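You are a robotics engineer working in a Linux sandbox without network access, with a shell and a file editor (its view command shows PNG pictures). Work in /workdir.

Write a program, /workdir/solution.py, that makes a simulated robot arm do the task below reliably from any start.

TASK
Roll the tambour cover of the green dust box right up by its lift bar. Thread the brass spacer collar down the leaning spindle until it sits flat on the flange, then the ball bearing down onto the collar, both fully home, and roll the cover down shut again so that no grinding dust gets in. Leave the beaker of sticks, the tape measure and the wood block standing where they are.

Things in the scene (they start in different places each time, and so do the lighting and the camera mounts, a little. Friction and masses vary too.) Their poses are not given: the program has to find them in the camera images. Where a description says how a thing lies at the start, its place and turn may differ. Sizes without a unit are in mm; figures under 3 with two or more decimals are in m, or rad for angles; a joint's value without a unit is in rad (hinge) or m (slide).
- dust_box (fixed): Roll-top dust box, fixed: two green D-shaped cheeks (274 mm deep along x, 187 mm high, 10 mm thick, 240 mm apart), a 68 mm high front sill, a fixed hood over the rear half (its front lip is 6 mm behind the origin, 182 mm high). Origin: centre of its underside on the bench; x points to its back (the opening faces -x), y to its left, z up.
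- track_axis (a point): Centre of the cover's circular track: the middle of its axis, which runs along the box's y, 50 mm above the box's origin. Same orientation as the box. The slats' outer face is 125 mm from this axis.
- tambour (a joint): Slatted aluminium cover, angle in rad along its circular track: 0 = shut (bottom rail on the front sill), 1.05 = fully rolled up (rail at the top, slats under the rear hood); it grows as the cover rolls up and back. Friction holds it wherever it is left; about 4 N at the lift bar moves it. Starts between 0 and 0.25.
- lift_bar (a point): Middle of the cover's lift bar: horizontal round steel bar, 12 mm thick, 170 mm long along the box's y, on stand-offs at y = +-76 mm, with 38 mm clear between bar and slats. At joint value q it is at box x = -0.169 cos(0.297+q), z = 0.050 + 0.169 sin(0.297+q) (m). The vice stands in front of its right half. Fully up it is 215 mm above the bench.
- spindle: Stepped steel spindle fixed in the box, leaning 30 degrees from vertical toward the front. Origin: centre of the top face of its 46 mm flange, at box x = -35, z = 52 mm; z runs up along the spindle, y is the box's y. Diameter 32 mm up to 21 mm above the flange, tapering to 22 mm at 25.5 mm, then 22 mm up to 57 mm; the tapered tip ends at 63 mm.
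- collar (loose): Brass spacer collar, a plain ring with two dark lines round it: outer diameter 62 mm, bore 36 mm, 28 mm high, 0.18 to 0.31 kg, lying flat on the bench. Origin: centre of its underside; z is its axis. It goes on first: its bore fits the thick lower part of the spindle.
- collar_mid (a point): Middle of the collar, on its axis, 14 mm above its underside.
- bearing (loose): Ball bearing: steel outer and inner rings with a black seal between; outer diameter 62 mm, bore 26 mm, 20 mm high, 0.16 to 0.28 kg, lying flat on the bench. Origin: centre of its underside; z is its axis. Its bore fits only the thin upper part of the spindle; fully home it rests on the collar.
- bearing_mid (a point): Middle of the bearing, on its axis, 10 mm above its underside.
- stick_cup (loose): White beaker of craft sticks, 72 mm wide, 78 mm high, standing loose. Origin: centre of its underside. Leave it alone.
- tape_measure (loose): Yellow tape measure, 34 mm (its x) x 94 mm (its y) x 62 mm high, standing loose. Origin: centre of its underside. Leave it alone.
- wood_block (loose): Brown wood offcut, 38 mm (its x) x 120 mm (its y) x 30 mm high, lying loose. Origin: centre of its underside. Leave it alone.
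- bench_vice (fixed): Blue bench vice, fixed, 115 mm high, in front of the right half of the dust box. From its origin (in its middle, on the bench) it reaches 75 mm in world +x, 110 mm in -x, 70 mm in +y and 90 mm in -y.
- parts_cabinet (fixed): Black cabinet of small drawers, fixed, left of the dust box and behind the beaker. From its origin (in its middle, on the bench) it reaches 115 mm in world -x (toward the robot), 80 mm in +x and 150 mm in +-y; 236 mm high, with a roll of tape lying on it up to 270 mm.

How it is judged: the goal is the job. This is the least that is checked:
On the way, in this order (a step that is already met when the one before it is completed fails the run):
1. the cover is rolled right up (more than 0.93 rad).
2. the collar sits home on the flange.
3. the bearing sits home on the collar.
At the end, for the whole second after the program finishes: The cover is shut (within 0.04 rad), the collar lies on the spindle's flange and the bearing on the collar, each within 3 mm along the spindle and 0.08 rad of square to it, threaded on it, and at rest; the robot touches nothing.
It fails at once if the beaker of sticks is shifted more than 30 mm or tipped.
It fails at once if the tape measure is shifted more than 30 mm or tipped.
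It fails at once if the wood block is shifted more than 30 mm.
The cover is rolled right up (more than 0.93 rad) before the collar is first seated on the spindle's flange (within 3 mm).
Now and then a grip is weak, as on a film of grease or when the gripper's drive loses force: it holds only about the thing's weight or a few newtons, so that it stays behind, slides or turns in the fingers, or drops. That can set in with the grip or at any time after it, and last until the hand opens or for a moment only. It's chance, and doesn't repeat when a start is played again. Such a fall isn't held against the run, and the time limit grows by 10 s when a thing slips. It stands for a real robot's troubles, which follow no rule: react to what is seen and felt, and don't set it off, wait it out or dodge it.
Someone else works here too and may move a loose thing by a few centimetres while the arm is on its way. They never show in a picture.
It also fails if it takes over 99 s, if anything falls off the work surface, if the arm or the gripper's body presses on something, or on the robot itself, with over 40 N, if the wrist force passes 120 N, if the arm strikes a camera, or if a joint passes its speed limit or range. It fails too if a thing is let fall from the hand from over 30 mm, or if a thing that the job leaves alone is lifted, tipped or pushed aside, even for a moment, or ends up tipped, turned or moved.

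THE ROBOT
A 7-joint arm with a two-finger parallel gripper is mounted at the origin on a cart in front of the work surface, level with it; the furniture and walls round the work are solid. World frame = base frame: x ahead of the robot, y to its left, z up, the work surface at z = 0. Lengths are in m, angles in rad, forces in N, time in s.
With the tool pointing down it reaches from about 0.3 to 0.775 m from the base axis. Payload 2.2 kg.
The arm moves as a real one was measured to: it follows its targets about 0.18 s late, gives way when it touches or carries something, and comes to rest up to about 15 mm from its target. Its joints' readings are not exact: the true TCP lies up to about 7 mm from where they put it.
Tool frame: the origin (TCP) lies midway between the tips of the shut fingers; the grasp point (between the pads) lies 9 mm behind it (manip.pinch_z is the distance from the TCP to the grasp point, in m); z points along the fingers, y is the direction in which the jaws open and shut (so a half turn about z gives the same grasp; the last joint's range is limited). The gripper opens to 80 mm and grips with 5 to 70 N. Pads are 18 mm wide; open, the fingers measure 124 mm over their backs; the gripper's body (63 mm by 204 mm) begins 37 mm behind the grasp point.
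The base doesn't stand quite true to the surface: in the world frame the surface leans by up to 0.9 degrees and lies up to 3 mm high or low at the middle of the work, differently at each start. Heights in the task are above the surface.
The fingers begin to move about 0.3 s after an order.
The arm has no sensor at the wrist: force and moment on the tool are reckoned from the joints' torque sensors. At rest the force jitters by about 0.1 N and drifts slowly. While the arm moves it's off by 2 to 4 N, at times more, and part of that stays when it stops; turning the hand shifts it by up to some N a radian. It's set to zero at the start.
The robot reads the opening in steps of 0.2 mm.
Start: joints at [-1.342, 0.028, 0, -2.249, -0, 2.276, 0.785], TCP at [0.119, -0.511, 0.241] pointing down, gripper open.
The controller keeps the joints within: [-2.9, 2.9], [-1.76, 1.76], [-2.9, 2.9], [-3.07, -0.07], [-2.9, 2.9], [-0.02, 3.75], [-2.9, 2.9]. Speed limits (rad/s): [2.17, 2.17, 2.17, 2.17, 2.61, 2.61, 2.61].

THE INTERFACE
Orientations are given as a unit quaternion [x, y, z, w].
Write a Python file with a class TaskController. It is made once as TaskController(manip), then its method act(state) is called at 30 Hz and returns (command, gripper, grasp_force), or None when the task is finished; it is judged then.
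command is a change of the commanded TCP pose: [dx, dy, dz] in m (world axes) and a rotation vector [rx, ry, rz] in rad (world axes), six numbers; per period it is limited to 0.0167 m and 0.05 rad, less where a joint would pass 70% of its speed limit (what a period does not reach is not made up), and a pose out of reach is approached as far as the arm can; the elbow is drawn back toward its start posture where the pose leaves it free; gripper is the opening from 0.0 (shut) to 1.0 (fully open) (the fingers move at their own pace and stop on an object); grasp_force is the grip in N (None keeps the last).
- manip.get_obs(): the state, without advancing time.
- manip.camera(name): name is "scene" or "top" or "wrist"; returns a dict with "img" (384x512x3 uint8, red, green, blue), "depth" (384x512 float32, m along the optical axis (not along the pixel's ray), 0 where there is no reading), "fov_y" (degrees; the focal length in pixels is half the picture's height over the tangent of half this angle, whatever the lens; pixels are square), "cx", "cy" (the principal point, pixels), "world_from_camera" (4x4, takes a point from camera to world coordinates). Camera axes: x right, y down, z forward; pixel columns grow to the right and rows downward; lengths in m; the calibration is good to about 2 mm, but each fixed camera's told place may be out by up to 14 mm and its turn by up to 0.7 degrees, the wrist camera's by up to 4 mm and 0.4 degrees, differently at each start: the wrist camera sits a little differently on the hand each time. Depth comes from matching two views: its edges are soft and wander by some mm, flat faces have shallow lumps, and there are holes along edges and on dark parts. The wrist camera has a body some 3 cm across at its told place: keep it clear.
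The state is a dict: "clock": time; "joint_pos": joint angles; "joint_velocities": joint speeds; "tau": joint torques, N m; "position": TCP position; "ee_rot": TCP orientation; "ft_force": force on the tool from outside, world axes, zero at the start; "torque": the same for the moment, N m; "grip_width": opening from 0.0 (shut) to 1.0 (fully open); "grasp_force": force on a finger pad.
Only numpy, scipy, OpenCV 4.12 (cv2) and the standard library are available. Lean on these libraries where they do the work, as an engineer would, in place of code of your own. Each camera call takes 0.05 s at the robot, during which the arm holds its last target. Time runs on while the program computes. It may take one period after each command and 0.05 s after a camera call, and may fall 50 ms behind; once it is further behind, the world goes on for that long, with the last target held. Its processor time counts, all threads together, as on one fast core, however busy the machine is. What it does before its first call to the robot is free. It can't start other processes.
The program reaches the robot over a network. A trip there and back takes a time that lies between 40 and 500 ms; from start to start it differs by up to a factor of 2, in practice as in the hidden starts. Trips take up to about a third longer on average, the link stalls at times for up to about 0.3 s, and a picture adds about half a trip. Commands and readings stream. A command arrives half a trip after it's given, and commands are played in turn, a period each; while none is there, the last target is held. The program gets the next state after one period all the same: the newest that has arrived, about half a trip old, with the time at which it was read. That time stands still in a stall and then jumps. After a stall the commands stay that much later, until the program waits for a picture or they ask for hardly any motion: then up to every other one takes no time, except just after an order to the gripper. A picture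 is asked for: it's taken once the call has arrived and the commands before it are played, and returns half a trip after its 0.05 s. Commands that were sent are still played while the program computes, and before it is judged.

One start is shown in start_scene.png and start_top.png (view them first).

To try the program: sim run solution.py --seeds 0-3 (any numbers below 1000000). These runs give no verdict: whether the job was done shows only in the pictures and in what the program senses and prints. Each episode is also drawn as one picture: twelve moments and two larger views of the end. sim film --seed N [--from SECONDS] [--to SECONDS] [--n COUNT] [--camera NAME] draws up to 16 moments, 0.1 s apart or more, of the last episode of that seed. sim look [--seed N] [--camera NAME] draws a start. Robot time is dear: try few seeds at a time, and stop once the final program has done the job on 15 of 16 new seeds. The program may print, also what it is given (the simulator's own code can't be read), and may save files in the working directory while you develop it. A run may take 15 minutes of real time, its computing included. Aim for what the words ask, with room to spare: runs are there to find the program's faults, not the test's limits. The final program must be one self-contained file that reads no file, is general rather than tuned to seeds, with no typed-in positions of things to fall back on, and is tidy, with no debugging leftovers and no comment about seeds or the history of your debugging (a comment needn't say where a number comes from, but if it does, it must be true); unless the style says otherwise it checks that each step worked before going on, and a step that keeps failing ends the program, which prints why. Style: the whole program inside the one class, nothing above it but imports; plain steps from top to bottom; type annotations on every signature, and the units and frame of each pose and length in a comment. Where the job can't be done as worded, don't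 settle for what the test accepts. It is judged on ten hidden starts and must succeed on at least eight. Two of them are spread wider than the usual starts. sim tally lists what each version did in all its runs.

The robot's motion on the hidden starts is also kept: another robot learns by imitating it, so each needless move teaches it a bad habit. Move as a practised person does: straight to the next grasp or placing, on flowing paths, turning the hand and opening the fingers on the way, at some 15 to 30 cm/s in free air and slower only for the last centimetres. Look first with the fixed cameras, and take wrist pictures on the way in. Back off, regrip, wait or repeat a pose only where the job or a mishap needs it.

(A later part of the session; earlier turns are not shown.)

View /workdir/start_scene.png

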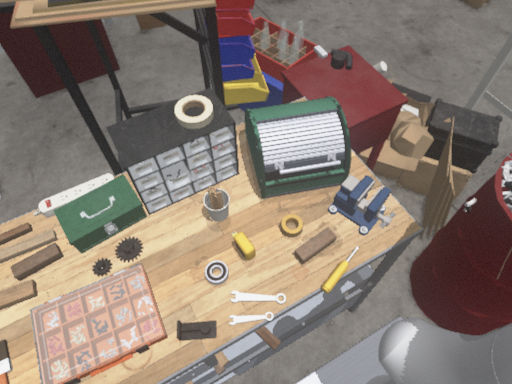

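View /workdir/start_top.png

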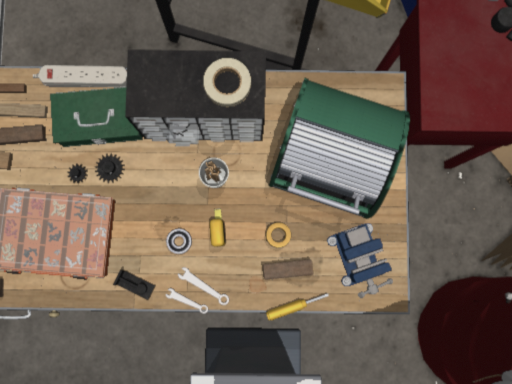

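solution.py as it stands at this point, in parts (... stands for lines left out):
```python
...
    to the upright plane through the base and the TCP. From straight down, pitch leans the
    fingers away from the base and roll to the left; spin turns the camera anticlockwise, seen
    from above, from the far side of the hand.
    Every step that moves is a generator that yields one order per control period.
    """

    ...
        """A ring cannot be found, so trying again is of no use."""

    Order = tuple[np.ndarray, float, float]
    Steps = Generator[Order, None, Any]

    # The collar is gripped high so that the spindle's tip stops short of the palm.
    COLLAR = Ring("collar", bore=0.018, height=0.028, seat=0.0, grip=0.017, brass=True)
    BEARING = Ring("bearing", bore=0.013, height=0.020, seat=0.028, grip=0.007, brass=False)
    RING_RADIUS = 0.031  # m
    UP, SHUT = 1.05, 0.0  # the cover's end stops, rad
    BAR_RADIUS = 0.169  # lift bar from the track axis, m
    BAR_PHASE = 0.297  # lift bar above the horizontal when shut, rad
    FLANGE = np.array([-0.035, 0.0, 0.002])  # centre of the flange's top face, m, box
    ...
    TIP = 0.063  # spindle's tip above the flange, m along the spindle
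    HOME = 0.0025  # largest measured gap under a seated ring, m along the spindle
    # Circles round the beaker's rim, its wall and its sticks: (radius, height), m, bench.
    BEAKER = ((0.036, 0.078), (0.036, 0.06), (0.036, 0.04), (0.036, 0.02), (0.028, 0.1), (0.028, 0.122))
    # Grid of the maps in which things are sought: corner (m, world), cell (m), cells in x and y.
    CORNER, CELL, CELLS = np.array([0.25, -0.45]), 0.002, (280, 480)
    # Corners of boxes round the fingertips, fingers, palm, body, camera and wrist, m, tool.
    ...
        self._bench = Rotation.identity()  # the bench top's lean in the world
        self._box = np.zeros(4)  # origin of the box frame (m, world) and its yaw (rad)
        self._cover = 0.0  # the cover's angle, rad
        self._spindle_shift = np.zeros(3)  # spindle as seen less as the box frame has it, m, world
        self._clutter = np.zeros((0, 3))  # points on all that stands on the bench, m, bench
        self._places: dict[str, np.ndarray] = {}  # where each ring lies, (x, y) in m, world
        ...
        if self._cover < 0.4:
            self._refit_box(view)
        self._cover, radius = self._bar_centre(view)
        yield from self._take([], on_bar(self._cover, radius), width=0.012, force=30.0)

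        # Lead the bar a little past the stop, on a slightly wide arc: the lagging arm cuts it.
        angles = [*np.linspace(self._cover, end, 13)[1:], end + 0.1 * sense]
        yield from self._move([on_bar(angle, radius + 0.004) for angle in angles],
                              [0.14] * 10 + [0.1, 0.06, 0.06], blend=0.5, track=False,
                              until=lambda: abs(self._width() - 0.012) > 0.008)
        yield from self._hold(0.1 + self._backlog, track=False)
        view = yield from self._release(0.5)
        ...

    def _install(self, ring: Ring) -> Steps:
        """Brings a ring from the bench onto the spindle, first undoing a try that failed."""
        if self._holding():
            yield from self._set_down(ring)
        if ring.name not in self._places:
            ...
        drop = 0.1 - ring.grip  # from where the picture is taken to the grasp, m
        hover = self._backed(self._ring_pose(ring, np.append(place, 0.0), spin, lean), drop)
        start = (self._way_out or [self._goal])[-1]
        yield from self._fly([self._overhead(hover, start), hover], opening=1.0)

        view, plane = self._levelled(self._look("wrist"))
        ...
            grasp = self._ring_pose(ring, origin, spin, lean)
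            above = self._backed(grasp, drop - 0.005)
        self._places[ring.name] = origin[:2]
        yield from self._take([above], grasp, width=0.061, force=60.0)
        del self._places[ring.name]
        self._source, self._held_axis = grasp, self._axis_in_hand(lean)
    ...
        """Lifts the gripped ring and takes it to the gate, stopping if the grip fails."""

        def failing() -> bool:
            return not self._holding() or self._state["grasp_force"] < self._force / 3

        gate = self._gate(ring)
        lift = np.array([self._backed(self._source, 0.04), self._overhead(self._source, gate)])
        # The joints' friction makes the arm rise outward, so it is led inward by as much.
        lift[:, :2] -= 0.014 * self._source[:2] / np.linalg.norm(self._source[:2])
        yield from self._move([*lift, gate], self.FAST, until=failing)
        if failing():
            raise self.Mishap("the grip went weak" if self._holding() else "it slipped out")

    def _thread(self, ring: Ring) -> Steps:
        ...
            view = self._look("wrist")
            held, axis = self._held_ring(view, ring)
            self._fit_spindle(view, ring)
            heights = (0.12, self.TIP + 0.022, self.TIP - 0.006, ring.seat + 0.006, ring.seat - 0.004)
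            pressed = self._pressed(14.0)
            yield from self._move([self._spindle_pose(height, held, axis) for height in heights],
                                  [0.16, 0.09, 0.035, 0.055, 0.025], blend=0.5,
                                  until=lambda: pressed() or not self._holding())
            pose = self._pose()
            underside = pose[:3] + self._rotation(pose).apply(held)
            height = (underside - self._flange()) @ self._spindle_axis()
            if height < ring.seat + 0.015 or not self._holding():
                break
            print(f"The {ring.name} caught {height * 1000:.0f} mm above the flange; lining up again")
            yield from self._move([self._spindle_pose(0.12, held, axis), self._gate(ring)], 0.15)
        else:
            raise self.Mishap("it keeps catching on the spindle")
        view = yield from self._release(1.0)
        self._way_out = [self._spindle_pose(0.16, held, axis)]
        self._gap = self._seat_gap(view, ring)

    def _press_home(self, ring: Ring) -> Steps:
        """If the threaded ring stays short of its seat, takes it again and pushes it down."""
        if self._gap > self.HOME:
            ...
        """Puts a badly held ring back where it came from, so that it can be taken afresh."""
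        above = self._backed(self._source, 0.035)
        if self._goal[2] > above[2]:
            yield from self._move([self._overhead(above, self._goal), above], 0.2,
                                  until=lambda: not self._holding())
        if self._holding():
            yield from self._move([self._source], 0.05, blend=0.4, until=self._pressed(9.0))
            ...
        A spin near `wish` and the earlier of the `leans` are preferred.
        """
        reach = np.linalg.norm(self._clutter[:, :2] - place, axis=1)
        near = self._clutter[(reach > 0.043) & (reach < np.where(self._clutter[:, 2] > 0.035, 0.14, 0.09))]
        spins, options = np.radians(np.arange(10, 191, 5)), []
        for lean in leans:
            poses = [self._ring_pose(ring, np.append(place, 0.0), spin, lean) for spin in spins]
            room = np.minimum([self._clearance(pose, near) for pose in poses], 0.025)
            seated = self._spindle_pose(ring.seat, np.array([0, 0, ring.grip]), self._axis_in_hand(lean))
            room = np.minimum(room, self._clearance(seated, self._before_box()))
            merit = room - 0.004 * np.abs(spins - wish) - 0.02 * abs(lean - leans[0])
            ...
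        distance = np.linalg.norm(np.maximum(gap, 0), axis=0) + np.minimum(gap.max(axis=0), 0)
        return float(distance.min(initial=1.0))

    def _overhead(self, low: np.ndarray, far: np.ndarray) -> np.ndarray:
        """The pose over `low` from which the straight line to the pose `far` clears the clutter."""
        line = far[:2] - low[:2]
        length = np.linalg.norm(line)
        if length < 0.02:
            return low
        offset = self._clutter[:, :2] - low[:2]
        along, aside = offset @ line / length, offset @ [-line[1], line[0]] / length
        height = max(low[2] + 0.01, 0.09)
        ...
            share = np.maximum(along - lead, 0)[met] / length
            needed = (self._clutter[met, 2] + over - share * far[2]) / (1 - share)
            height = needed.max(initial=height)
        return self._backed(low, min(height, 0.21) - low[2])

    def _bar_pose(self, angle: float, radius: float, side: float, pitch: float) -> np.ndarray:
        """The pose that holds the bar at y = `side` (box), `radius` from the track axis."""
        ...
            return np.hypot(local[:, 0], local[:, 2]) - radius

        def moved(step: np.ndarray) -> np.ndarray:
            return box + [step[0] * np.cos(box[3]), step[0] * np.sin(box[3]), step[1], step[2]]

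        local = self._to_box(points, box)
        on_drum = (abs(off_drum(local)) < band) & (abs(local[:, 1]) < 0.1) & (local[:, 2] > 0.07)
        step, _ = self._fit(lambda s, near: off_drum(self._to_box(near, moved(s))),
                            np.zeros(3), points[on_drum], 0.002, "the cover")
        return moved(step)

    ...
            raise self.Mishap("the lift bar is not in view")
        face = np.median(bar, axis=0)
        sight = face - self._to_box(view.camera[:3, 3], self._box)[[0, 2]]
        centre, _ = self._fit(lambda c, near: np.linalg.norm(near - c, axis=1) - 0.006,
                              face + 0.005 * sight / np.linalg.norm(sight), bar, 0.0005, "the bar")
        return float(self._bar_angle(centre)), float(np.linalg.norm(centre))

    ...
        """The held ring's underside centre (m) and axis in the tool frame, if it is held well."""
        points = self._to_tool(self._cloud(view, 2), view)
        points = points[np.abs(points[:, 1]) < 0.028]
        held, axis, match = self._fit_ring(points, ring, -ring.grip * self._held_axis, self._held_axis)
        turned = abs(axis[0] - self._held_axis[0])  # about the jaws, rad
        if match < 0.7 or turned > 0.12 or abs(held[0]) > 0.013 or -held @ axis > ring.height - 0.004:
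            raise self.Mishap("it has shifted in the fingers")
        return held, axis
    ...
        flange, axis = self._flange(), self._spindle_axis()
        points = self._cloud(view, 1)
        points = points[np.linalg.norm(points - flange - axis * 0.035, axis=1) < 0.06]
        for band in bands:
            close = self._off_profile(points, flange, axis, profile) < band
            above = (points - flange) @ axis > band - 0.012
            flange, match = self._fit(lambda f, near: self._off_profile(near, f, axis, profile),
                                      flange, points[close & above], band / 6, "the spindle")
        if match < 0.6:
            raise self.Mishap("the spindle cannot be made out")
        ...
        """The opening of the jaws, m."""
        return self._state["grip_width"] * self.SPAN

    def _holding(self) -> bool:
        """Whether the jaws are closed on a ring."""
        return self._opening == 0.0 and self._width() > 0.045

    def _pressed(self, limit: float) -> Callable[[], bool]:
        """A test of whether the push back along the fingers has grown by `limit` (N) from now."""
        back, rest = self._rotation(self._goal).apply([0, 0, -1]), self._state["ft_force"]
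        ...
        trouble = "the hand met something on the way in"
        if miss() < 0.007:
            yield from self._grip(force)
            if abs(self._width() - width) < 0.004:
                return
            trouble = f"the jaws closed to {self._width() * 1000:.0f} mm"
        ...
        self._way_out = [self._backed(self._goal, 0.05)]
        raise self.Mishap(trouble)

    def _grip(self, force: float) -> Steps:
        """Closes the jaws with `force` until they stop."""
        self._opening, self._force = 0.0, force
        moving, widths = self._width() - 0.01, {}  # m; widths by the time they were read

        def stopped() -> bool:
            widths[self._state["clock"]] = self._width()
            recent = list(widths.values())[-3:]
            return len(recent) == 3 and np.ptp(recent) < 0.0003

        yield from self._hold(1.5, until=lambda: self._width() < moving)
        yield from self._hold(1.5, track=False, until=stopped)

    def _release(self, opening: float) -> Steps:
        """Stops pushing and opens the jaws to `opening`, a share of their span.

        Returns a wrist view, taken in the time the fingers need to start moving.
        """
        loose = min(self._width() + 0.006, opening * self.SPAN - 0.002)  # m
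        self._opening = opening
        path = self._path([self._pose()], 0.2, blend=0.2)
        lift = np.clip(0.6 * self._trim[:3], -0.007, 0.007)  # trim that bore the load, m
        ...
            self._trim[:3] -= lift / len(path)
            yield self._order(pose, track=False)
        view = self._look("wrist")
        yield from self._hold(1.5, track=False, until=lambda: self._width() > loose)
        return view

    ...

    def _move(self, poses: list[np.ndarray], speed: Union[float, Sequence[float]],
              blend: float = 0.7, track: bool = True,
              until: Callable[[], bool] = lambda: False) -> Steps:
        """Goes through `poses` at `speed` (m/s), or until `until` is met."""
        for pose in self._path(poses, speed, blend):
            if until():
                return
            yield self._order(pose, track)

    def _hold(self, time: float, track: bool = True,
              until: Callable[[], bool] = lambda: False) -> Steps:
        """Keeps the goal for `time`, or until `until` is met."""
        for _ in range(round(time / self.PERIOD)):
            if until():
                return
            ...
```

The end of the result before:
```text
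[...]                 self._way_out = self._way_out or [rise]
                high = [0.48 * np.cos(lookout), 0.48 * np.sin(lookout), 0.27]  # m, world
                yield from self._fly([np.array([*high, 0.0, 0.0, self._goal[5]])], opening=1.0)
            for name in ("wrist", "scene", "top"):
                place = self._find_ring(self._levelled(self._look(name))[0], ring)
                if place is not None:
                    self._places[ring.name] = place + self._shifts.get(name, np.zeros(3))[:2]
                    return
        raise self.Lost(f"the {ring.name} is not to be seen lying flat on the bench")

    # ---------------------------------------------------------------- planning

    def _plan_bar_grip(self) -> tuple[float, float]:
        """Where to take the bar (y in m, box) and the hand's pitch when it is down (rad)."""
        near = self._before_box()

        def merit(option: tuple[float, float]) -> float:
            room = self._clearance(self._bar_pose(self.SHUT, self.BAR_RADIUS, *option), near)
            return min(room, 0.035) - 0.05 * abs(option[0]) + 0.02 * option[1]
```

```bash
cd /workdir; cat > dev/e8.py <<'E'
from ed import Ed
e=Ed()
e.rep("""        self._way_out = [self._spindle_pose(0.16, held, axis)]
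""","""        # Leave a little in front of the axis, to keep the hand away from the cover's rail.
        self._way_out = [self._spindle_pose(ring.seat + 0.04, held - [0.012, 0, 0], axis),
                         self._spindle_pose(0.17, held - [0.02, 0, 0], axis)]
""")
e.rep("yield from self._fly([self._overhead(hover, start), hover], opening=1.0)","yield from self._fly([*self._route(hover, start)[::-1], hover], opening=1.0)")
e.rep("""        lift = np.array([self._backed(self._source, 0.04), self._overhead(self._source, gate)])""","""        path = np.array([self._backed(self._source, 0.04), *self._route(self._source, gate), gate])""")
e.rep("lift[:, :2] -=","path[:2, :2] -=");e.rep("[*lift, gate]","list(path)")
e.rep("""[self._overhead(above, self._goal), above], 0.2,
                                  until=lambda: not self._holding())""","""[*self._route(above, self._goal)[::-1], above], 0.2,
                                  until=self._empty)""")
e.rep('''    def _overhead(self, low: np.ndarray, far: np.ndarray) -> np.ndarray:
        """The pose over `low` from which the straight line to the pose `far` clears the clutter."""''','''    def _route(self, low: np.ndarray, far: np.ndarray) -> list[np.ndarray]:
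        """The poses between `low` and `far`: up enough to clear the clutter, then across."""''')
e.rep("""            return low
""","""            return []
""")
e.rep("""        return self._backed(low, min(height, 0.21) - low[2])
""","""        overhead = self._backed(low, min(height, 0.21) - low[2])
        halfway = (overhead + far) / 2
        x, y, z = self._to_box(halfway[:3], self._box)
        if abs(y) < 0.22:  # Pass in front of the box's cheek and the raised bar.
            halfway[:3] = self._from_box(np.array([min(x, -0.125), y, z]))
        return [overhead, halfway]
""")
# named tests in place of lambdas
e.rep('''    def _holding(self) -> bool:
        """Whether the jaws are closed on a ring."""
        return self._opening == 0.0 and self._width() > 0.045''','''    def _empty(self) -> bool:
        """Whether the jaws hold no ring."""
        return self._opening > 0.0 or self._width() < 0.045

    def _off_bar(self) -> bool:
        """Whether the jaws have lost the lift bar."""
        return abs(self._width() - self.BAR_WIDTH) > 0.008''')
e.rep("until=lambda: abs(self._width() - 0.012) > 0.008)","until=self._off_bar)")
e.rep("width=0.012, force","self.BAR_WIDTH, force")
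e.rep("width=0.061, force","2 * self.RING_RADIUS, force")
e.rep("abs(self._width() - width) < 0.004","abs(self._width() - width) < 0.005")
e.rep("    BAR_RADIUS =","    BAR_WIDTH = 0.012  # m\n    BAR_RADIUS =")
e.rep("""            heights = (0.12, self.TIP + 0.022, self.TIP - 0.006, ring.seat + 0.006, ring.seat - 0.004)
            pressed = self._pressed(14.0)
            yield from self._move([self._spindle_pose(height, held, axis) for height in heights],
                                  [0.16, 0.09, 0.035, 0.055, 0.025], blend=0.5,
                                  until=lambda: pressed() or not self._holding())
            pose = self._pose()
            underside = pose[:3] + self._rotation(pose).apply(held)
            height = (underside - self._flange()) @ self._spindle_axis()
""","""            height = yield from self._slide_down(ring, held, axis)
""")
e.rep("mm above the flange; lining up again","mm up; lining up again")
e.rep('''    def _press_home(self''','''    def _slide_down(self, ring: Ring, held: np.ndarray, axis: np.ndarray) -> Steps:
        """Lowers the held ring along the spindle, slowly over the tip and onto the seat.

        Returns the height above the flange at which its underside ends up.
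        """
        pressed = self._pressed(14.0)

        def halted() -> bool:
            return pressed() or self._empty()

        heights = (0.12, self.TIP + 0.022, self.TIP - 0.006, ring.seat + 0.006, ring.seat - 0.004)
        yield from self._move([self._spindle_pose(height, held, axis) for height in heights],
                              [0.16, 0.09, 0.035, 0.055, 0.025], blend=0.5, until=halted)
        yield from self._hold(self._backlog, until=halted)
        pose = self._pose()
        return (pose[:3] + self._rotation(pose).apply(held) - self._flange()) @ self._spindle_axis()

    def _press_home(self''')
e.rep('''"the grip went weak" if self._holding() else "it slipped out"''','''"it slipped out" if self._empty() else "the grip went weak"''')
e.s=e.s.replace("not self._holding()","self._empty()").replace("self._holding()","not self._empty()")
e.rep('''        step, _ = self._fit(lambda s, near: off_drum(self._to_box(near, moved(s))),
                            np.zeros(3), points[on_drum], 0.002, "the cover")''','''        step, _ = self._fit(misfit, np.zeros(3), points[on_drum], 0.002, "the cover")''')
e.rep('''step[1], step[2]]

''','''step[1], step[2]]

        def misfit(step: np.ndarray, near: np.ndarray) -> np.ndarray:
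            return off_drum(self._to_box(near, moved(step)))

''')
e.rep('''        centre, _ = self._fit(lambda c, near: np.linalg.norm(near - c, axis=1) - 0.006,
                              face + 0.005 * sight / np.linalg.norm(sight), bar, 0.0005, "the bar")''','''        guess = face + 0.005 * sight / np.linalg.norm(sight)

        def off_bar(centre: np.ndarray, near: np.ndarray) -> np.ndarray:
            return np.linalg.norm(near - centre, axis=1) - self.BAR_WIDTH / 2

        centre, _ = self._fit(off_bar, guess, bar, 0.0005, "the lift bar")''')
e.rep('''        for band in bands:
            close = self._off_profile(points, flange, axis, profile) < band''','''
        def off_spindle(origin: np.ndarray, near: np.ndarray) -> np.ndarray:
            return self._off_profile(near, origin, axis, profile)

        for band in bands:
            close = off_spindle(flange, points) < band''')
e.rep('''self._fit(lambda f, near: self._off_profile(near, f, axis, profile),
                                      flange, points[close & above], band / 6, "the spindle")''','''self._fit(off_spindle, flange, points[close & above], band / 6,
                                      "the spindle")''')
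e.fn('_grip','''
    def _grip(self, force: float) -> Steps:
        """Closes the jaws with `force` until they stop; the arm yields once they may touch."""
        start, widths = self._width(), {}  # m; the widths by the time they were read

        def closing() -> bool:
            return self._width() < start - 0.01

        def stopped() -> bool:
            widths[self._state["clock"]] = self._width()
            recent = list(widths.values())[-3:]
            return len(recent) == 3 and np.ptp(recent) < 0.0003

        self._opening, self._force = 0.0, force
        yield from self._hold(1.5, until=closing)
        yield from self._hold(1.5, track=False, until=stopped)
''')
e.rep('''        loose = min(self._width() + 0.006, opening * self.SPAN - 0.002)  # m
''','''        clear = min(self._width() + 0.006, opening * self.SPAN - 0.002)  # m

        def let_go() -> bool:
            return self._width() > clear

''')
e.rep("until=lambda: self._width() > loose","until=let_go")
e.s=e.s.replace("until: Callable[[], bool] = lambda: False","until: Optional[Test] = None").replace("if until():","if until and until():").replace("-> Callable[[], bool]:","-> Test:")
e.rep("    Steps = Generator[Order, None, Any]\n","    Steps = Generator[Order, None, Any]\n    Test = Callable[[], bool]\n")
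e.rep("Every step that moves is","The gate is the pose over the spindle from which a held ring is lined up.\n    Every step that moves is")
e.rep("# spindle as seen less as the box frame has it, m, world","# spindle as seen less as expected, m, world")
e.rep("""        near = self._clutter[(reach > 0.043) & (reach < np.where(self._clutter[:, 2] > 0.035, 0.14, 0.09))]
""","""        within = np.where(self._clutter[:, 2] > 0.035, 0.14, 0.09)  # of the body, of the fingers, m
        near = self._clutter[(reach > 0.043) & (reach < within)]
        held = np.array([0.0, 0.0, ring.grip])  # ring's underside, m, tool
""")
e.rep("ring.seat, np.array([0, 0, ring.grip]), self._axis_in_hand","ring.seat, held, self._axis_in_hand")
e.rep("""(0.036, 0.02), (0.028, 0.1)""","""(0.036, 0.02),
              (0.028, 0.1)""")
e.rep("""        held, axis, match = self._fit_ring(points, ring, -ring.grip * self._held_axis, self._held_axis)
        turned = abs(axis[0] - self._held_axis[0])  # about the jaws, rad
        if match < 0.7 or turned > 0.12 or abs(held[0]) > 0.013 or -held @ axis > ring.height - 0.004:""","""        gripped = self._held_axis
        held, axis, match = self._fit_ring(points, ring, -ring.grip * gripped, gripped)
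        turned = abs(axis[0] - gripped[0])  # about the jaws, rad
        bite = ring.height + held @ axis  # how far the pads reach down the ring, m
        if match < 0.7 or turned > 0.12 or abs(held[0]) > 0.013 or bite < 0.004:""")
e.save()
E
cd dev; python3 e8.py; cd ..; grep -n lambda solution.py; awk 'length>100{print FILENAME": "FNR}' solution.py; wc -l solution.py; sed -n '335,$p' solution.py
```

```bash
cd /workdir; cat > dev/fault.py <<'E'
_K = TaskController
class TaskController(_K):
    n = {}
    def once(s, k):
        s.n[k] = s.n.get(k, 0) + 1; return s.n[k] == 1
    def _fit_spindle(s, v, r):
        s._spindle_shift -= s.n.pop('off', 0)
        super()._fit_spindle(v, r)
        if not r.brass and s.once('sp'):
            s.n['off'] = np.array([-.012, 0.003, -.007]); s._spindle_shift += s.n['off']
    def act(s, st):
        if s._opening == 0 and s._force > 50 and st['position'][2] > .13 and s.n.get('w', 0) < 4:
            s.once('w'); st = dict(st, grasp_force=8.0)
        return super().act(st)
E
bash dev/go.sh 8 "dev/fault.py dev/after.py"; python3 dev/sum.py 8; bash dev/go.sh 21,23 dev/after.py; python3 dev/sum.py 8,21,23 | tail -n 10; python3 dev/barclear.py 8 21 23
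```

View /workdir/pics/b.png

```text
729:        fit = least_squares(lambda step: misfit(guess + step, sample), np.zeros(len(guess)),
840:        yield from self._hold(1.2, until=lambda: touched() or miss() < 0.0055)
solution.py: 480
solution.py: 629
solution.py: 672
solution.py: 829
solution.py: 839
solution.py: 890
958 solution.py
                    return
        raise self.Lost(f"the {ring.name} is not to be seen lying flat on the bench")

    # ---------------------------------------------------------------- planning

    def _plan_bar_grip(self) -> tuple[float, float]:
        """Where to take the bar (y in m, box) and the hand's pitch when it is down (rad)."""
        near = self._before_box()

        def merit(option: tuple[float, float]) -> float:
            room = self._clearance(self._bar_pose(self.SHUT, self.BAR_RADIUS, *option), near)
            return min(room, 0.035) - 0.05 * abs(option[0]) + 0.02 * option[1]

        sides, pitches = (-0.04, -0.02, 0.0, 0.02, 0.04), (0.25, 0.35, 0.45)
        return max(((side, pitch) for side in sides for pitch in pitches), key=merit)

    def _plan_ring_grip(self, ring: Ring, place: np.ndarray, wish: float,
                        leans: Sequence[float]) -> tuple[float, float]:
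        """The spin and lean that leave the hand most room at a ring at `place` (x, y).

        A spin near `wish` and the earlier of the `leans` are preferred.
        """
        reach = np.linalg.norm(self._clutter[:, :2] - place, axis=1)
        within = np.where(self._clutter[:, 2] > 0.035, 0.14, 0.09)  # of the body, of the fingers, m
        near = self._clutter[(reach > 0.043) & (reach < within)]
        held = np.array([0.0, 0.0, ring.grip])  # ring's underside, m, tool
        spins, options = np.radians(np.arange(10, 191, 5)), []
        for lean in leans:
            poses = [self._ring_pose(ring, np.append(place, 0.0), spin, lean) for spin in spins]
            room = np.minimum([self._clearance(pose, near) for pose in poses], 0.025)
            seated = self._spindle_pose(ring.seat, held, self._axis_in_hand(lean))
            room = np.minimum(room, self._clearance(seated, self._before_box()))
            merit = room - 0.004 * np.abs(spins - wish) - 0.02 * abs(lean - leans[0])
            options.append((merit.max(), spins[merit.argmax()], lean))
            if room[merit.argmax()] > 0.02:
                break
        return max(options)[1:]

    def _before_box(self) -> np.ndarray:
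        """The part of the clutter that stands in front of the box."""
        x, y, z = self._to_box(self._clutter, self._box).T
        return self._clutter[(np.hypot(x, z) > 0.2) & (np.abs(x + 0.25) < 0.1) & (np.abs(y) < 0.18)]

    def _clearance(self, pose: np.ndarray, points: np.ndarray) -> float:
        """Distance from the open hand at `pose` to the nearest point, negative inside it, m."""
        local = (self._rotation(pose).as_matrix().T @ (points - pose[:3]).T)[:, None]
        low, high = self.HAND.transpose(1, 2, 0)[..., None]
        gap = np.maximum(low - local, local - high)
        distance = np.linalg.norm(np.maximum(gap, 0), axis=0) + np.minimum(gap.max(axis=0), 0)
        return float(distance.min(initial=1.0))

    def _route(self, low: np.ndarray, far: np.ndarray) -> list[np.ndarray]:
        """The poses between `low` and `far`: up enough to clear the clutter, then across."""
        line = far[:2] - low[:2]
        length = np.linalg.norm(line)
        if length < 0.02:
            return []
        offset = self._clutter[:, :2] - low[:2]
        along, aside = offset @ line / length, offset @ [-line[1], line[0]] / length
        height = max(low[2] + 0.01, 0.09)
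        # Radius swept and TCP height needed over an obstacle (m): fingers with a ring, then body.
        for radius, over in ((0.08, 0.06), (0.125, -0.01)):
            lead = np.sqrt(np.maximum(radius ** 2 - aside ** 2, 0))
            met = (lead > 0) & (along + lead > 0) & (along - lead < 0.8 * length)
            share = np.maximum(along - lead, 0)[met] / length
            needed = (self._clutter[met, 2] + over - share * far[2]) / (1 - share)
            height = needed.max(initial=height)
        overhead = self._backed(low, min(height, 0.21) - low[2])
        halfway = (overhead + far) / 2
        x, y, z = self._to_box(halfway[:3], self._box)
        if abs(y) < 0.22:  # Pass in front of the box's cheek and the raised bar.
            halfway[:3] = self._from_box(np.array([min(x, -0.125), y, z]))
        return [overhead, halfway]

    def _bar_pose(self, angle: float, radius: float, side: float, pitch: float) -> np.ndarray:
        """The pose that holds the bar at y = `side` (box), `radius` from the track axis."""
        phase = angle + self.BAR_PHASE
        bar = self._from_box(np.array([-radius * np.cos(phase), side, radius * np.sin(phase)]))
        skew = self._box[3] - np.arctan2(bar[1], bar[0])
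        spin = np.pi / 2 + np.arctan(np.tan(skew) * np.cos(pitch))
        return self._backed(np.array([*bar, 0.0, pitch, spin]), -0.011)

    @staticmethod
    def _ring_pose(ring: Ring, origin: np.ndarray, spin: float, lean: float) -> np.ndarray:
        """The pose that grips a ring lying at `origin`, the wrist leaning to the camera's side."""
        return np.array([*origin[:2], origin[2] + ring.grip,
                         -lean * np.sin(spin), -lean * np.cos(spin), spin])

    @staticmethod
    def _axis_in_hand(lean: float) -> np.ndarray:
        """The axis (tool) of a ring that was gripped with this lean."""
        return np.array([-np.sin(lean), 0.0, -np.cos(lean)])

    def _spindle_pose(self, height: float, held: np.ndarray, axis: np.ndarray) -> np.ndarray:
        """The pose that puts the underside of a held ring on the spindle's axis at `height`.

        `held` and `axis` are that underside's centre and the ring's axis in the tool frame.
        The camera is on the near side, away from the raised cover. The wrist is almost
        straight here and a sideways lean would swing it round, so the play in the bore
        takes up part of that lean.
        """
        centre = self._flange() + self._spindle_axis() * height
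        skew = self._box[3] - np.arctan2(centre[1], centre[0])
        roll = self.LEAN * np.sin(skew)
        roll -= np.clip(roll - np.clip(roll, -0.03, 0.03), -0.05, 0.05)
        pitch = self.LEAN * np.cos(skew) - np.arctan2(axis[0], -axis[2])
        pose = np.array([*centre, roll, pitch, np.pi + skew - np.clip(skew, 0.0, 0.06)])
        pose[:3] -= self._rotation(pose).apply(held)
        return pose

    def _gate(self, ring: Ring) -> np.ndarray:
        """The pose over the spindle from which the camera sees it past the held ring."""
        return self._spindle_pose(0.16, np.array([0.02, 0.0, ring.grip]), self._held_axis)

    # ---------------------------------------------------------------- seeing

    def _look(self, name: str) -> View:
        """Takes a picture and turns its depth into world points."""
        shot = self._manip.camera(name)
        self._backlog = 0.0  # The picture waited for all commands to be played.
        depth, camera = shot["depth"], np.array(shot["world_from_camera"])
        focal = len(depth) / 2 / np.tan(np.radians(shot["fov_y"]) / 2)  # pixels
        lens = np.array([[focal, 0, shot["cx"]], [0, focal, shot["cy"]], [0, 0, 1]])
        turn, eye = camera[:3, :3], camera[:3, 3]
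        if name == "wrist":
            eye = eye - turn @ self._mount[:3, :3].T @ self._mount_error
        rows, columns = np.indices(depth.shape, dtype=np.float32, sparse=True)
        points = cv2.transform(cv2.merge([depth * columns, depth * rows, depth]),
                               np.column_stack([turn @ np.linalg.inv(lens), eye]))
        hsv = cv2.cvtColor(shot["img"], cv2.COLOR_RGB2HSV)
        projection = lens @ np.column_stack([turn.T, -turn.T @ eye])
        return self.View(points, depth > 0, hsv, projection, camera)

    def _calibrate_wrist(self) -> None:
        """Measures the error in the wrist camera's told place on three faces of the open pads."""
        view = self._look("wrist")
        tool = np.eye(4)
        tool[:3, :3], tool[:3, 3] = self._rotation(self._goal).as_matrix(), self._goal[:3]
        self._mount = np.linalg.inv(tool) @ view.camera
        points = self._to_tool(view.points[view.valid], view)
        points = points[np.abs(points[:, 2]) < 0.04]
        flank_x, back_z = 0.0087, -0.0178  # a pad's side and rear faces, m, tool
        for _ in range(4):
            x, y, z = (points - self._mount_error).T
            out = np.abs(y) - self.SPAN / 2
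            flank = (abs(x - flank_x) < 0.005) & (abs(out - 0.006) < 0.003) & (abs(z + 0.012) < 0.004)
            back = (abs(x) < 0.005) & (abs(out - 0.004) < 0.002) & (abs(z - back_z) < 0.006)
            inner = (abs(x) < 0.005) & (abs(out) < 0.005) & (abs(z + 0.011) < 0.004)
            faces = [x[flank] - flank_x, y[inner & (y > 0)], y[inner & (y < 0)], z[back] - back_z]
            if min(map(len, faces)) < 10:
                break
            along, left, right, deep = map(np.median, faces)
            self._mount_error = self._mount_error + [along, (left + right) / 2, deep]

    def _levelled(self, view: View) -> tuple[View, np.ndarray]:
        """The view in the bench frame, and the bench top as world z = plane @ (x, y, 1)."""
        points = self._cloud(view, 4).astype(float)
        points = points[(np.abs(points[:, 2]) < 0.04) & self._in_reach(points)]
        if len(points) < 200:  # Too little of the bench shows: take it to be level.
            return view, np.zeros(3)
        basis = np.column_stack([points[:, :2], np.ones(len(points))])
        plane = np.array([0.0, 0.0, np.median(points[:, 2])])
        for band in (0.012, 0.007, 0.004, 0.003):
            flat = np.abs(points[:, 2] - basis @ plane) < band
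            plane = np.linalg.lstsq(basis[flat], points[flat, 2], rcond=None)[0]
        shear = np.eye(4)
        shear[2, [0, 1, 3]] = -plane
        return self.View(cv2.transform(view.points, shear[:3]), view.valid, view.hsv,
                         view.projection @ np.linalg.inv(shear), shear @ view.camera), plane

    @staticmethod
    def _in_reach(points: np.ndarray) -> np.ndarray:
        """Which points lie ahead of the robot, near enough for the hand to touch."""
        return (points[:, 0] > 0.25) & (np.hypot(points[:, 0], points[:, 1]) < 0.88)

    def _standing(self, points: np.ndarray) -> np.ndarray:
        """The points (bench) on things that stand on the bench, thinned to one per 6 mm cube."""
        points = points[(points[:, 2] > 0.005) & (points[:, 2] < 0.29) & self._in_reach(points)]
        cubes = np.round(points / 0.006).astype(np.int64) @ [1 << 20, 1 << 10, 1]
        return points[np.unique(cubes, return_index=True)[1]]

    def _map_clutter(self, view: View) -> np.ndarray:
        """Points (bench) on all that stands on the bench, from a levelled view from above."""
        raised = view.valid & (view.points[..., 2] > 0.012)
        raised &= cv2.medianBlur(raised.astype(np.uint8), 3) > 0
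        points, beaker = self._standing(view.points[raised]), self._find_beaker(view)
        if beaker is None:
            return points
        # Depth hardly shows the beaker's thin wall and sticks, so its known outline stands in.
        turn = np.linspace(0, 2 * np.pi, 40)
        circle = np.column_stack([np.cos(turn), np.sin(turn), np.zeros(40)])
        outline = [radius * circle + [*beaker, height] for radius, height in self.BEAKER]
        return np.vstack([points[np.linalg.norm(points[:, :2] - beaker, axis=1) > 0.045], *outline])

    def _find_box(self, view: View) -> np.ndarray:
        """The box frame (origin, yaw) in a levelled view, starting from the green hood."""
        height = view.points[..., 2]
        green = (cv2.inRange(view.hsv, (50, 50, 12), (100, 255, 255)) > 0) & view.valid
        hood = cv2.medianBlur((green & (height > 0.15) & (height < 0.2)).astype(np.uint8), 3)
        hood = cv2.morphologyEx(hood, cv2.MORPH_OPEN, np.ones((5, 5)))
        count, labels, stats, _ = cv2.connectedComponentsWithStats(hood)
        if count < 2:
            raise self.Mishap("the dust box is not in view")
        largest = 1 + stats[1:, cv2.CC_STAT_AREA].argmax()
        spots = view.points[(labels == largest) & view.valid][:, :2]
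        centre = spots.mean(axis=0)
        back = np.linalg.eigh(np.cov(spots.T))[1][:, 0]
        back *= np.sign(back @ centre)
        box = np.array([*(centre - 0.035 * back), 0.05, np.arctan2(back[1], back[0])])
        points = view.points[view.valid & (height > 0.1) & (height < 0.2)]
        paint = view.points[green & (height > 0.12) & (height < 0.2)]
        for band in (0.04, 0.012):
            box = self._fit_drum(points, box, band)
            x, y, _ = self._to_box(paint, box).T
            middle = np.percentile(y[(np.abs(y) < 0.19) & (np.abs(x) < 0.14)], [2, 98]).mean()
            box[:2] += middle * np.array([-np.sin(box[3]), np.cos(box[3])])
        return box

    def _refit_box(self, view: View) -> None:
        """Corrects the box frame with a close view of the slats and the bench."""
        _, plane = self._levelled(view)
        self._bench = Rotation.from_rotvec(np.clip([plane[1], -plane[0], 0.0], -0.03, 0.03))
        before = self._box
        for band in (0.025, 0.005):
            self._box = self._fit_drum(self._cloud(view, 4), self._box, band)
        # All else that the fixed cameras saw is out by about as much.
        for seen in (self._clutter, *self._places.values(), *self._shifts.values()):
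            seen[..., :2] += self._box[:2] - before[:2]

    def _fit_drum(self, points: np.ndarray, box: np.ndarray, band: float) -> np.ndarray:
        """Shifts and turns a box frame onto the points within `band` of its slats and hood."""

        def off_drum(local: np.ndarray) -> np.ndarray:
            radius = np.interp(local[:, 0], [0.002, 0.01], [0.1245, 0.132])
            return np.hypot(local[:, 0], local[:, 2]) - radius

        def moved(step: np.ndarray) -> np.ndarray:
            return box + [step[0] * np.cos(box[3]), step[0] * np.sin(box[3]), step[1], step[2]]

        def misfit(step: np.ndarray, near: np.ndarray) -> np.ndarray:
            return off_drum(self._to_box(near, moved(step)))

        local = self._to_box(points, box)
        on_drum = (abs(off_drum(local)) < band) & (abs(local[:, 1]) < 0.1) & (local[:, 2] > 0.07)
        step, _ = self._fit(misfit, np.zeros(3), points[on_drum], 0.002, "the cover")
        return moved(step)

    def _bar_points(self, points: np.ndarray) -> np.ndarray:
        """The points on the path of the lift bar's middle part, as (x, z) in the box frame."""
        local = self._to_box(points, self._box)
        local = local[np.abs(local[:, 1]) < 0.055][:, [0, 2]]
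        on_path = np.abs(np.linalg.norm(local, axis=1) - self.BAR_RADIUS) < 0.016
        return local[on_path & (np.abs(self._bar_angle(local.T) - self.UP / 2) < 0.65)]
< truncated lines 263-342 >
... across, 0, 0], points[::len(points) // 150 + 1])
            return np.minimum(misfit, 0.008).sum()

        # A coarse search first keeps the outer wall from being taken for the bore.
        shift = brute(rough, [(-0.012, 0.012)] * 2, Ns=9, finish=None)
        step, _ = self._fit(off_ring, np.r_[shift @ across, 0, 0], points, 0.003, f"the {ring.name}")
        step, match = self._fit(off_ring, step, points, 0.0007, f"the {ring.name}")
        return origin + step[:3], tipped(step), match

    def _held_ring(self, view: View, ring: Ring) -> tuple[np.ndarray, np.ndarray]:
        """The held ring's underside centre (m) and axis in the tool frame, if it is held well."""
        points = self._to_tool(self._cloud(view, 2), view)
        points = points[np.abs(points[:, 1]) < 0.028]
        gripped = self._held_axis
        held, axis, match = self._fit_ring(points, ring, -ring.grip * gripped, gripped)
        turned = abs(axis[0] - gripped[0])  # about the jaws, rad
        bite = ring.height + held @ axis  # how far the pads reach down the ring, m
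        if match < 0.7 or turned > 0.12 or abs(held[0]) > 0.013 or bite < 0.004:
            raise self.Mishap("it has shifted in the fingers")
        return held, axis

    def _fit_spindle(self, view: View, ring: Ring) -> None:
        """Corrects the spindle's place with a wrist view of it and of the seat of `ring`."""
        if ring is self.COLLAR:
            base = [[0.023, 0.0], [0.016, 0.0], [0.016, 0.021], [0.011, 0.0255]]
            bands = (0.03, 0.008, 0.003)
        else:
            base, bands = [[0.026, ring.seat], [0.011, ring.seat]], (0.006, 0.003)
        profile = np.array(base + [[0.011, 0.057], [0.007, self.TIP], [0.0, self.TIP]])
        flange, axis = self._flange(), self._spindle_axis()
        points = self._cloud(view, 1)
        points = points[np.linalg.norm(points - flange - axis * 0.035, axis=1) < 0.06]

        def off_spindle(origin: np.ndarray, near: np.ndarray) -> np.ndarray:
            return self._off_profile(near, origin, axis, profile)

        for band in bands:
            close = off_spindle(flange, points) < band
            above = (points - flange) @ axis > band - 0.012
            flange, match = self._fit(off_spindle, flange, points[close & above], band / 6,
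                                      "the spindle")
        if match < 0.6:
            raise self.Mishap("the spindle cannot be made out")
        self._spindle_shift = flange - self._from_box(self.FLANGE)

    def _seat_gap(self, view: View, ring: Ring) -> float:
        """How far a threaded ring is from its seat (m), by the height of its top face."""
        axis = self._spindle_axis()
        points = self._without_hand(view) - self._flange()
        along = points @ axis
        radius = np.linalg.norm(points - np.outer(along, axis), axis=1)
        gaps = along[(radius > 0.021) & (radius < 0.027)] - ring.seat - ring.height
        if len(gaps) < 30 or not -0.008 < np.median(gaps) < self.TIP - ring.seat:
            raise self.Mishap("it is not on the spindle")
        return float(np.median(gaps))

    def _fit(self, misfit: Callable[[np.ndarray, np.ndarray], np.ndarray], guess: np.ndarray,
             points: np.ndarray, noise: float, what: str) -> tuple[np.ndarray, float]:
        """Robust fit of a shape to points; also returns the share of them within 1.5 mm."""
        if len(points) < 30:
            raise self.Mishap(f"{what} is not in view")
        sample = points[::len(points) // 600 + 1]
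        fit = least_squares(lambda step: misfit(guess + step, sample), np.zeros(len(guess)),
                            loss="soft_l1", f_scale=noise, x_scale=0.005, ftol=1e-3, max_nfev=15)
        return guess + fit.x, float(np.mean(np.abs(fit.fun) < 0.0015))

    @staticmethod
    def _off_profile(points: np.ndarray, origin: np.ndarray, axis: np.ndarray,
                     profile: np.ndarray) -> np.ndarray:
        """Distances (m) to a turned part whose outline is the (radius, height) line `profile`."""
        along = (points - origin) @ axis
        flat = np.linalg.norm(points - origin - np.outer(along, axis), axis=1) + 1j * along
        corners = profile @ [1, 1j]
        offset, edge = flat - corners[:-1, None], np.diff(corners)[:, None]
        return np.abs(offset - np.clip((offset / edge).real, 0, 1) * edge).min(axis=0)

    @staticmethod
    def _cloud(view: View, stride: int) -> np.ndarray:
        """The points at every `stride`-th row and column of a view."""
        return view.points[::stride, ::stride][view.valid[::stride, ::stride]]

    def _without_hand(self, view: View) -> np.ndarray:
        """The points of a wrist view that are neither on the hand nor on its soft outline."""
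        points, valid = view.points[::2, ::2], view.valid[::2, ::2]
        x, y, z = np.moveaxis(self._to_tool(points, view), 2, 0)
        hand = ((abs(x) < 0.014) & (z < 0.003) | (abs(x) < 0.04) & (z < -0.04)) & (abs(y) < 0.07)
        return points[valid & (cv2.dilate((hand & valid).astype(np.uint8), np.ones((7, 7))) == 0)]

    # ---------------------------------------------------------------- frames

    def _box_axes(self, box: np.ndarray) -> np.ndarray:
        """The axes (columns, world) of the box frame given by `box` (origin, yaw)."""
        return (self._bench * Rotation.from_rotvec([0, 0, box[3]])).as_matrix()

    def _to_box(self, points: np.ndarray, box: np.ndarray) -> np.ndarray:
        """World points in the box frame given by `box` (origin, yaw)."""
        return (points - box[:3]) @ self._box_axes(box)

    def _from_box(self, point: np.ndarray) -> np.ndarray:
        """A point of the box frame in the world."""
        return self._box[:3] + self._box_axes(self._box) @ point

    def _to_tool(self, points: np.ndarray, view: View) -> np.ndarray:
        """World points in the tool frame as it was when a wrist view was taken."""
        tool = view.camera @ np.linalg.inv(self._mount)
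        return (points - tool[:3, 3]) @ tool[:3, :3]

    def _flange(self) -> np.ndarray:
        """Centre of the flange's top face, m, world."""
        return self._from_box(self.FLANGE) + self._spindle_shift

    def _spindle_axis(self) -> np.ndarray:
        """Unit vector up the spindle, world."""
        return self._box_axes(self._box) @ [-np.sin(self.LEAN), 0.0, np.cos(self.LEAN)]

    def _backed(self, pose: np.ndarray, distance: float) -> np.ndarray:
        """A pose drawn back along the fingers by `distance`."""
        return np.r_[pose[:3] - self._rotation(pose).apply([0, 0, distance]), pose[3:]]

    @staticmethod
    def _rotation(pose: np.ndarray) -> Rotation:
        """World from tool at a pose."""
        return (Rotation.from_rotvec([0, 0, np.arctan2(pose[1], pose[0])])
                * Rotation.from_rotvec([pose[3], -pose[4], 0])
                * Rotation.from_euler("xz", [np.pi, pose[5]]))

    def _pose(self) -> np.ndarray:
        """The hand's pose as the robot reads it."""
        position = self._state["position"]
        hand = (Rotation.from_rotvec([0, 0, -np.arctan2(position[1], position[0])])
                * Rotation.from_quat(self._state["ee_rot"]))
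        lean = Rotation.align_vectors([hand.apply([0, 0, 1])], [[0, 0, -1]])[0]
        ahead = (lean.inv() * hand).apply([1, 0, 0])
        spin = np.unwrap([self._goal[5], np.arctan2(ahead[1], ahead[0])])[1]
        return np.r_[position, lean.as_rotvec()[:2] * [1, -1], spin]

    # ---------------------------------------------------------------- gripping

    def _width(self) -> float:
        """The opening of the jaws, m."""
        return self._state["grip_width"] * self.SPAN

    def _empty(self) -> bool:
        """Whether the jaws hold no ring."""
        return self._opening > 0.0 or self._width() < 0.045

    def _off_bar(self) -> bool:
        """Whether the jaws have lost the lift bar."""
        return abs(self._width() - self.BAR_WIDTH) > 0.008

    def _pressed(self, limit: float) -> Test:
        """A test of whether the push back along the fingers has grown by `limit` (N) from now."""
        back, rest = self._rotation(self._goal).apply([0, 0, -1]), self._state["ft_force"]
        pushes = deque([0.0] * 3, maxlen=3)

        def test() -> bool:
            pushes.append((self._state["ft_force"] - rest) @ back)
            return min(pushes) > limit

        return test

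    def _take(self, way: list[np.ndarray], grasp: np.ndarray, width: float, force: float) -> Steps:
        """Moves in to the pose `grasp`, through the poses `way`, and grips a thing `width` thick."""
        opening, pressed = self._opening, self._pressed(11.0)

        def touched() -> bool:
            return pressed() or self._state["grasp_force"] > 4.0

        def miss() -> float:
            return float(np.linalg.norm(self._state["position"] - grasp[:3]))

        path = way + [self._backed(grasp, 0.04), self._backed(grasp, 0.012), grasp]
        yield from self._move(path, [0.15] * (len(path) - 2) + [0.09, 0.05], blend=0.5, until=touched)
        yield from self._hold(1.2, until=lambda: touched() or miss() < 0.0055)
        trouble = "the hand met something on the way in"
        if miss() < 0.007:
            yield from self._grip(force)
            if abs(self._width() - width) < 0.005:
                return
            trouble = f"the jaws closed to {self._width() * 1000:.0f} mm"
        yield from self._release(opening)
        self._way_out = [self._backed(self._goal, 0.05)]
        raise self.Mishap(trouble)

    def _grip(self, force: float) -> Steps:
        """Closes the jaws with `force` until they stop; the arm yields once they may touch."""
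        start, widths = self._width(), {}  # m; the widths by the time they were read

        def closing() -> bool:
            return self._width() < start - 0.01

        def stopped() -> bool:
            widths[self._state["clock"]] = self._width()
            recent = list(widths.values())[-3:]
            return len(recent) == 3 and np.ptp(recent) < 0.0003

        self._opening, self._force = 0.0, force
        yield from self._hold(1.5, until=closing)
        yield from self._hold(1.5, track=False, until=stopped)

    def _release(self, opening: float) -> Steps:
        """Stops pushing and opens the jaws to `opening`, a share of their span.

        Returns a wrist view, taken in the time the fingers need to start moving.
        """
        clear = min(self._width() + 0.006, opening * self.SPAN - 0.002)  # m

        def let_go() -> bool:
            return self._width() > clear

        self._opening = opening
        path = self._path([self._pose()], 0.2, blend=0.2)
        lift = np.clip(0.6 * self._trim[:3], -0.007, 0.007)  # trim that bore the load, m
        for pose in path:
            self._trim[:3] -= lift / len(path)
            yield self._order(pose, track=False)
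        view = self._look("wrist")
        yield from self._hold(1.5, track=False, until=let_go)
        return view

    # ---------------------------------------------------------------- moving

    def _fly(self, poses: list[np.ndarray], opening: float) -> Steps:
        """Leaves the last place and goes through `poses` in one sweep, setting the jaws on the way."""
        path = self._path(self._way_out + poses, self.FAST, blend=0.7)
        self._way_out = []
        for index, pose in enumerate(path):
            if index >= len(path) // 2:
                self._opening = opening
            yield self._order(pose, track=True)

    def _move(self, poses: list[np.ndarray], speed: Union[float, Sequence[float]],
              blend: float = 0.7, track: bool = True,
              until: Optional[Test] = None) -> Steps:
        """Goes through `poses` at `speed` (m/s), or until `until` is met."""
        for pose in self._path(poses, speed, blend):
            if until and until():
                return
            yield self._order(pose, track)

    def _hold(self, time: float, track: bool = True,
              until: Optional[Test] = None) -> Steps:
        """Keeps the goal for `time`, or until `until` is met."""
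        for _ in range(round(time / self.PERIOD)):
            if until and until():
                return
            yield self._order(self._goal, track)

    def _path(self, poses: list[np.ndarray], speed: Union[float, Sequence[float]],
              blend: float) -> np.ndarray:
        """A pose per period through `poses` at `speed` (m/s, or one for each leg).

        The start, the corners and the stop are each rounded over the time `blend`.
        """
        knots = np.array([self._goal, *poses])
        legs = np.diff(knots, axis=0)
        swing = np.diff(np.arctan2(knots[:, 1], knots[:, 0]))  # about the base, rad
        legs[:, 5] = np.maximum(np.abs(legs[:, 5]), np.abs(legs[:, 5] + swing))
        spans = np.maximum(np.linalg.norm(legs[:, :3], axis=1) / speed,
                           np.linalg.norm(legs[:, 3:], axis=1) / self.TURN)
        ticks = np.r_[0, np.cumsum(spans)] / self.PERIOD
        window = np.hanning(round(blend / self.PERIOD) + 2)[1:-1, None]
        samples = np.arange(2 - len(window), ticks[-1] + len(window))
        straight = np.column_stack([np.interp(samples, ticks, column) for column in knots.T])
        return convolve(straight, window / window.sum(), "valid", "direct")

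    def _order(self, goal: np.ndarray, track: bool) -> Order:
        """The order for one period toward the pose `goal`.

        With `track`, the arm's sag and stiction are trimmed out. Its lag is not an error, so
        the reading is compared with the nearest goal of 0.24 to 0.4 s earlier. After a stall
        of the link that span is longer and the trim slower.
        """
        clock = self._state["clock"]
        self._stall = self._stall + self.PERIOD if clock == self._last_clock else 0.0
        self._backlog = max(self._backlog, self._stall)
        now = max(clock, self._trail[-1][0] + self.PERIOD) if self._trail else clock
        self._trail.append((now, *goal))
        if track and not self._stall:
            times, *columns = np.array(self._trail).T
            earlier = clock - np.linspace(0.24, 0.4 + self._backlog, 60)
            misses = np.column_stack([np.interp(earlier, times, c) for c in columns]) - self._pose()
            miss = np.concatenate([part[np.linalg.norm(part, axis=1).argmin()]
                                   for part in (misses[:, :3], misses[:, 3:])])
            limit = np.repeat([0.01, 0.03], 3)  # m, rad
            self._error += 0.6 * (np.clip(miss, -limit, limit) - self._error)
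            self._trim += self._error * self.PERIOD / (0.5 + 1.5 * self._backlog)
        target = goal + self._trim + 0.3 * self._error
        turn = self._rotation(target) * self._rotation(self._sent).inv()
        command = np.r_[target[:3] - self._sent[:3], turn.as_rotvec()]
        self._goal, self._sent, self._last_clock = goal, target, clock
        return command, self._opening, self._force
```

```text
seed 8: ran (55.58 s)
  peaks : {'wrist_N': 18.02, 'joint_speed': 0.63}; upsets: ['collar was moved 16 mm at 10.3 s']
    At 14.9 s, threading the collar: the grip went weak
    The bearing caught 62 mm up; lining up again
    Done: the collar and the bearing are home and the cover is shut.
seed 8 drawn, picture: /workdir/pics/film_58_8.png
1 run
== seed 8 T 54.1 box [ 0.7054 -0.1531  0.0556 -0.1264] skew 0.09 q5 0.30 q7 -2.65
  bar (0.2153, 0.1695) (1.0475, 0.1669) (1.0495, 0.1670) (-0.0024, 0.1712) gap 0.0012 0.0002 spin (3.1416, 0.0000) (3.1416, 0.0000) (3.1416, 0.0000) (2.8798, 0.1000) (2.7925, 0.1000)
  held ([ 0.0005 -0.0002  0.0169], [ 0.0121  0.0065 -0.9999]) ([0.0041 0.     0.0093], [-0.0951 -0.0016 -0.9955]) ([ 0.0041 -0.      0.0092], [-0.0939 -0.0049 -0.9956]) 
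  sp [ 0.0009  0.0045 -0.0005] [ 0.0003  0.0055 -0.0006] [ 0.0002  0.0067 -0.0005] miss [-0.9 -0.4] miss [9. 0.] miss [-0.9  0.3]
  WEAK [14.8583 14.95  ] 8.0
  clear 27.3s:11 29.7s:10 34.0s:15 38.6s:11 44.1s:10
seed 21: ran (43.48 s, 0.07 s of it while the program computed)
  peaks : {'wrist_N': 16.53, 'joint_speed': 0.62}
    Done: the collar and the bearing are home and the cover is shut.
seed 23: ran (54.83 s, 0.16 s of it while the program computed)
  peaks : {'wrist_N': 18.25, 'joint_speed': 0.63}; upsets: ['collar was moved 27 mm at 3.1 s']
    At 16.0 s, threading the collar: the grip went weak
    At 20.6 s, threading the collar: the hand met something on the way in
    Done: the collar and the bearing are home and the cover is shut.
seed 21 drawn, picture: /workdir/pics/film_60_21.png
seed 23 drawn, picture: /workdir/pics/film_60_23.png
2 run
  bar (0.1545, 0.1699) (1.0511, 0.1664) (1.0566, 0.1667) (-0.0038, 0.1713) gap 0.0009 -0.0001 spin (2.0944, 0.0000) (2.1817, 0.1000) (2.2689, 0.0000)
  held ([ 0.0039 -0.0001  0.0189], [-0.1036  0.0006 -0.9946]) ([0.0014 0.0001 0.0091], [ 0.0119  0.0015 -0.9999]) 
  sp [-0.0026 -0.0064 -0.0007] [-0.0033 -0.0076 -0.0007] miss [-0.3 -0.1] miss [0.1 0.3]
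  clear 11.4s:17 12.6s:8 14.3s:9 20.6s:12 24.8s:3 25.9s:1 31.4s:12
== seed 23 T 53.3 box [ 0.7141 -0.169   0.0617 -0.2878] skew -0.06 q5 0.18 q7 -2.47
  bar (0.1618, 0.1693) (1.0563, 0.1661) (1.0587, 0.1669) (-0.0029, 0.1699) gap -0.0000 -0.0002 spin (3.0543, 0.0000) (3.0543, 0.2000) (3.0543, 0.2000) (2.9671, 0.2000) (3.0543, 0.1000) (2.9671, 0.2000) (3.2289, 0.0000)
  held ([ 0.0032 -0.0005  0.017 ], [-0.1787  0.012  -0.9838]) ([ 0.0023 -0.0006  0.0098], [ 0.0171  0.0235 -0.9996]) 
  sp [0.0021 0.0067 0.0006] [ 0.0016  0.0043 -0.    ] miss [-0.7  0.2] miss [-0.3  0.8]
  WEAK [15.9917 16.1583] 0.0
  clear 15.1s:1 16.1s:0 21.5s:-5 24.3s:-7 25.2s:-7 29.5s:11 31.1s:11 35.4s:8 36.4s:8 42.5s:12
8 gap -3.7 b 8.7s:10 b 29.4s:15 r 26.3s:13 r 29.4s:3 r 39.6s:20 r 41.6s:16 r 43.8s:17
21 gap -3.1 b 9.0s:8 b 31.5s:17 r 18.1s:14 r 20.9s:18 r 29.1s:16 r 31.4s:14
23 gap -3.1 b 9.2s:9 b 42.7s:14 r 28.4s:16 r 39.7s:15 r 42.6s:13
```

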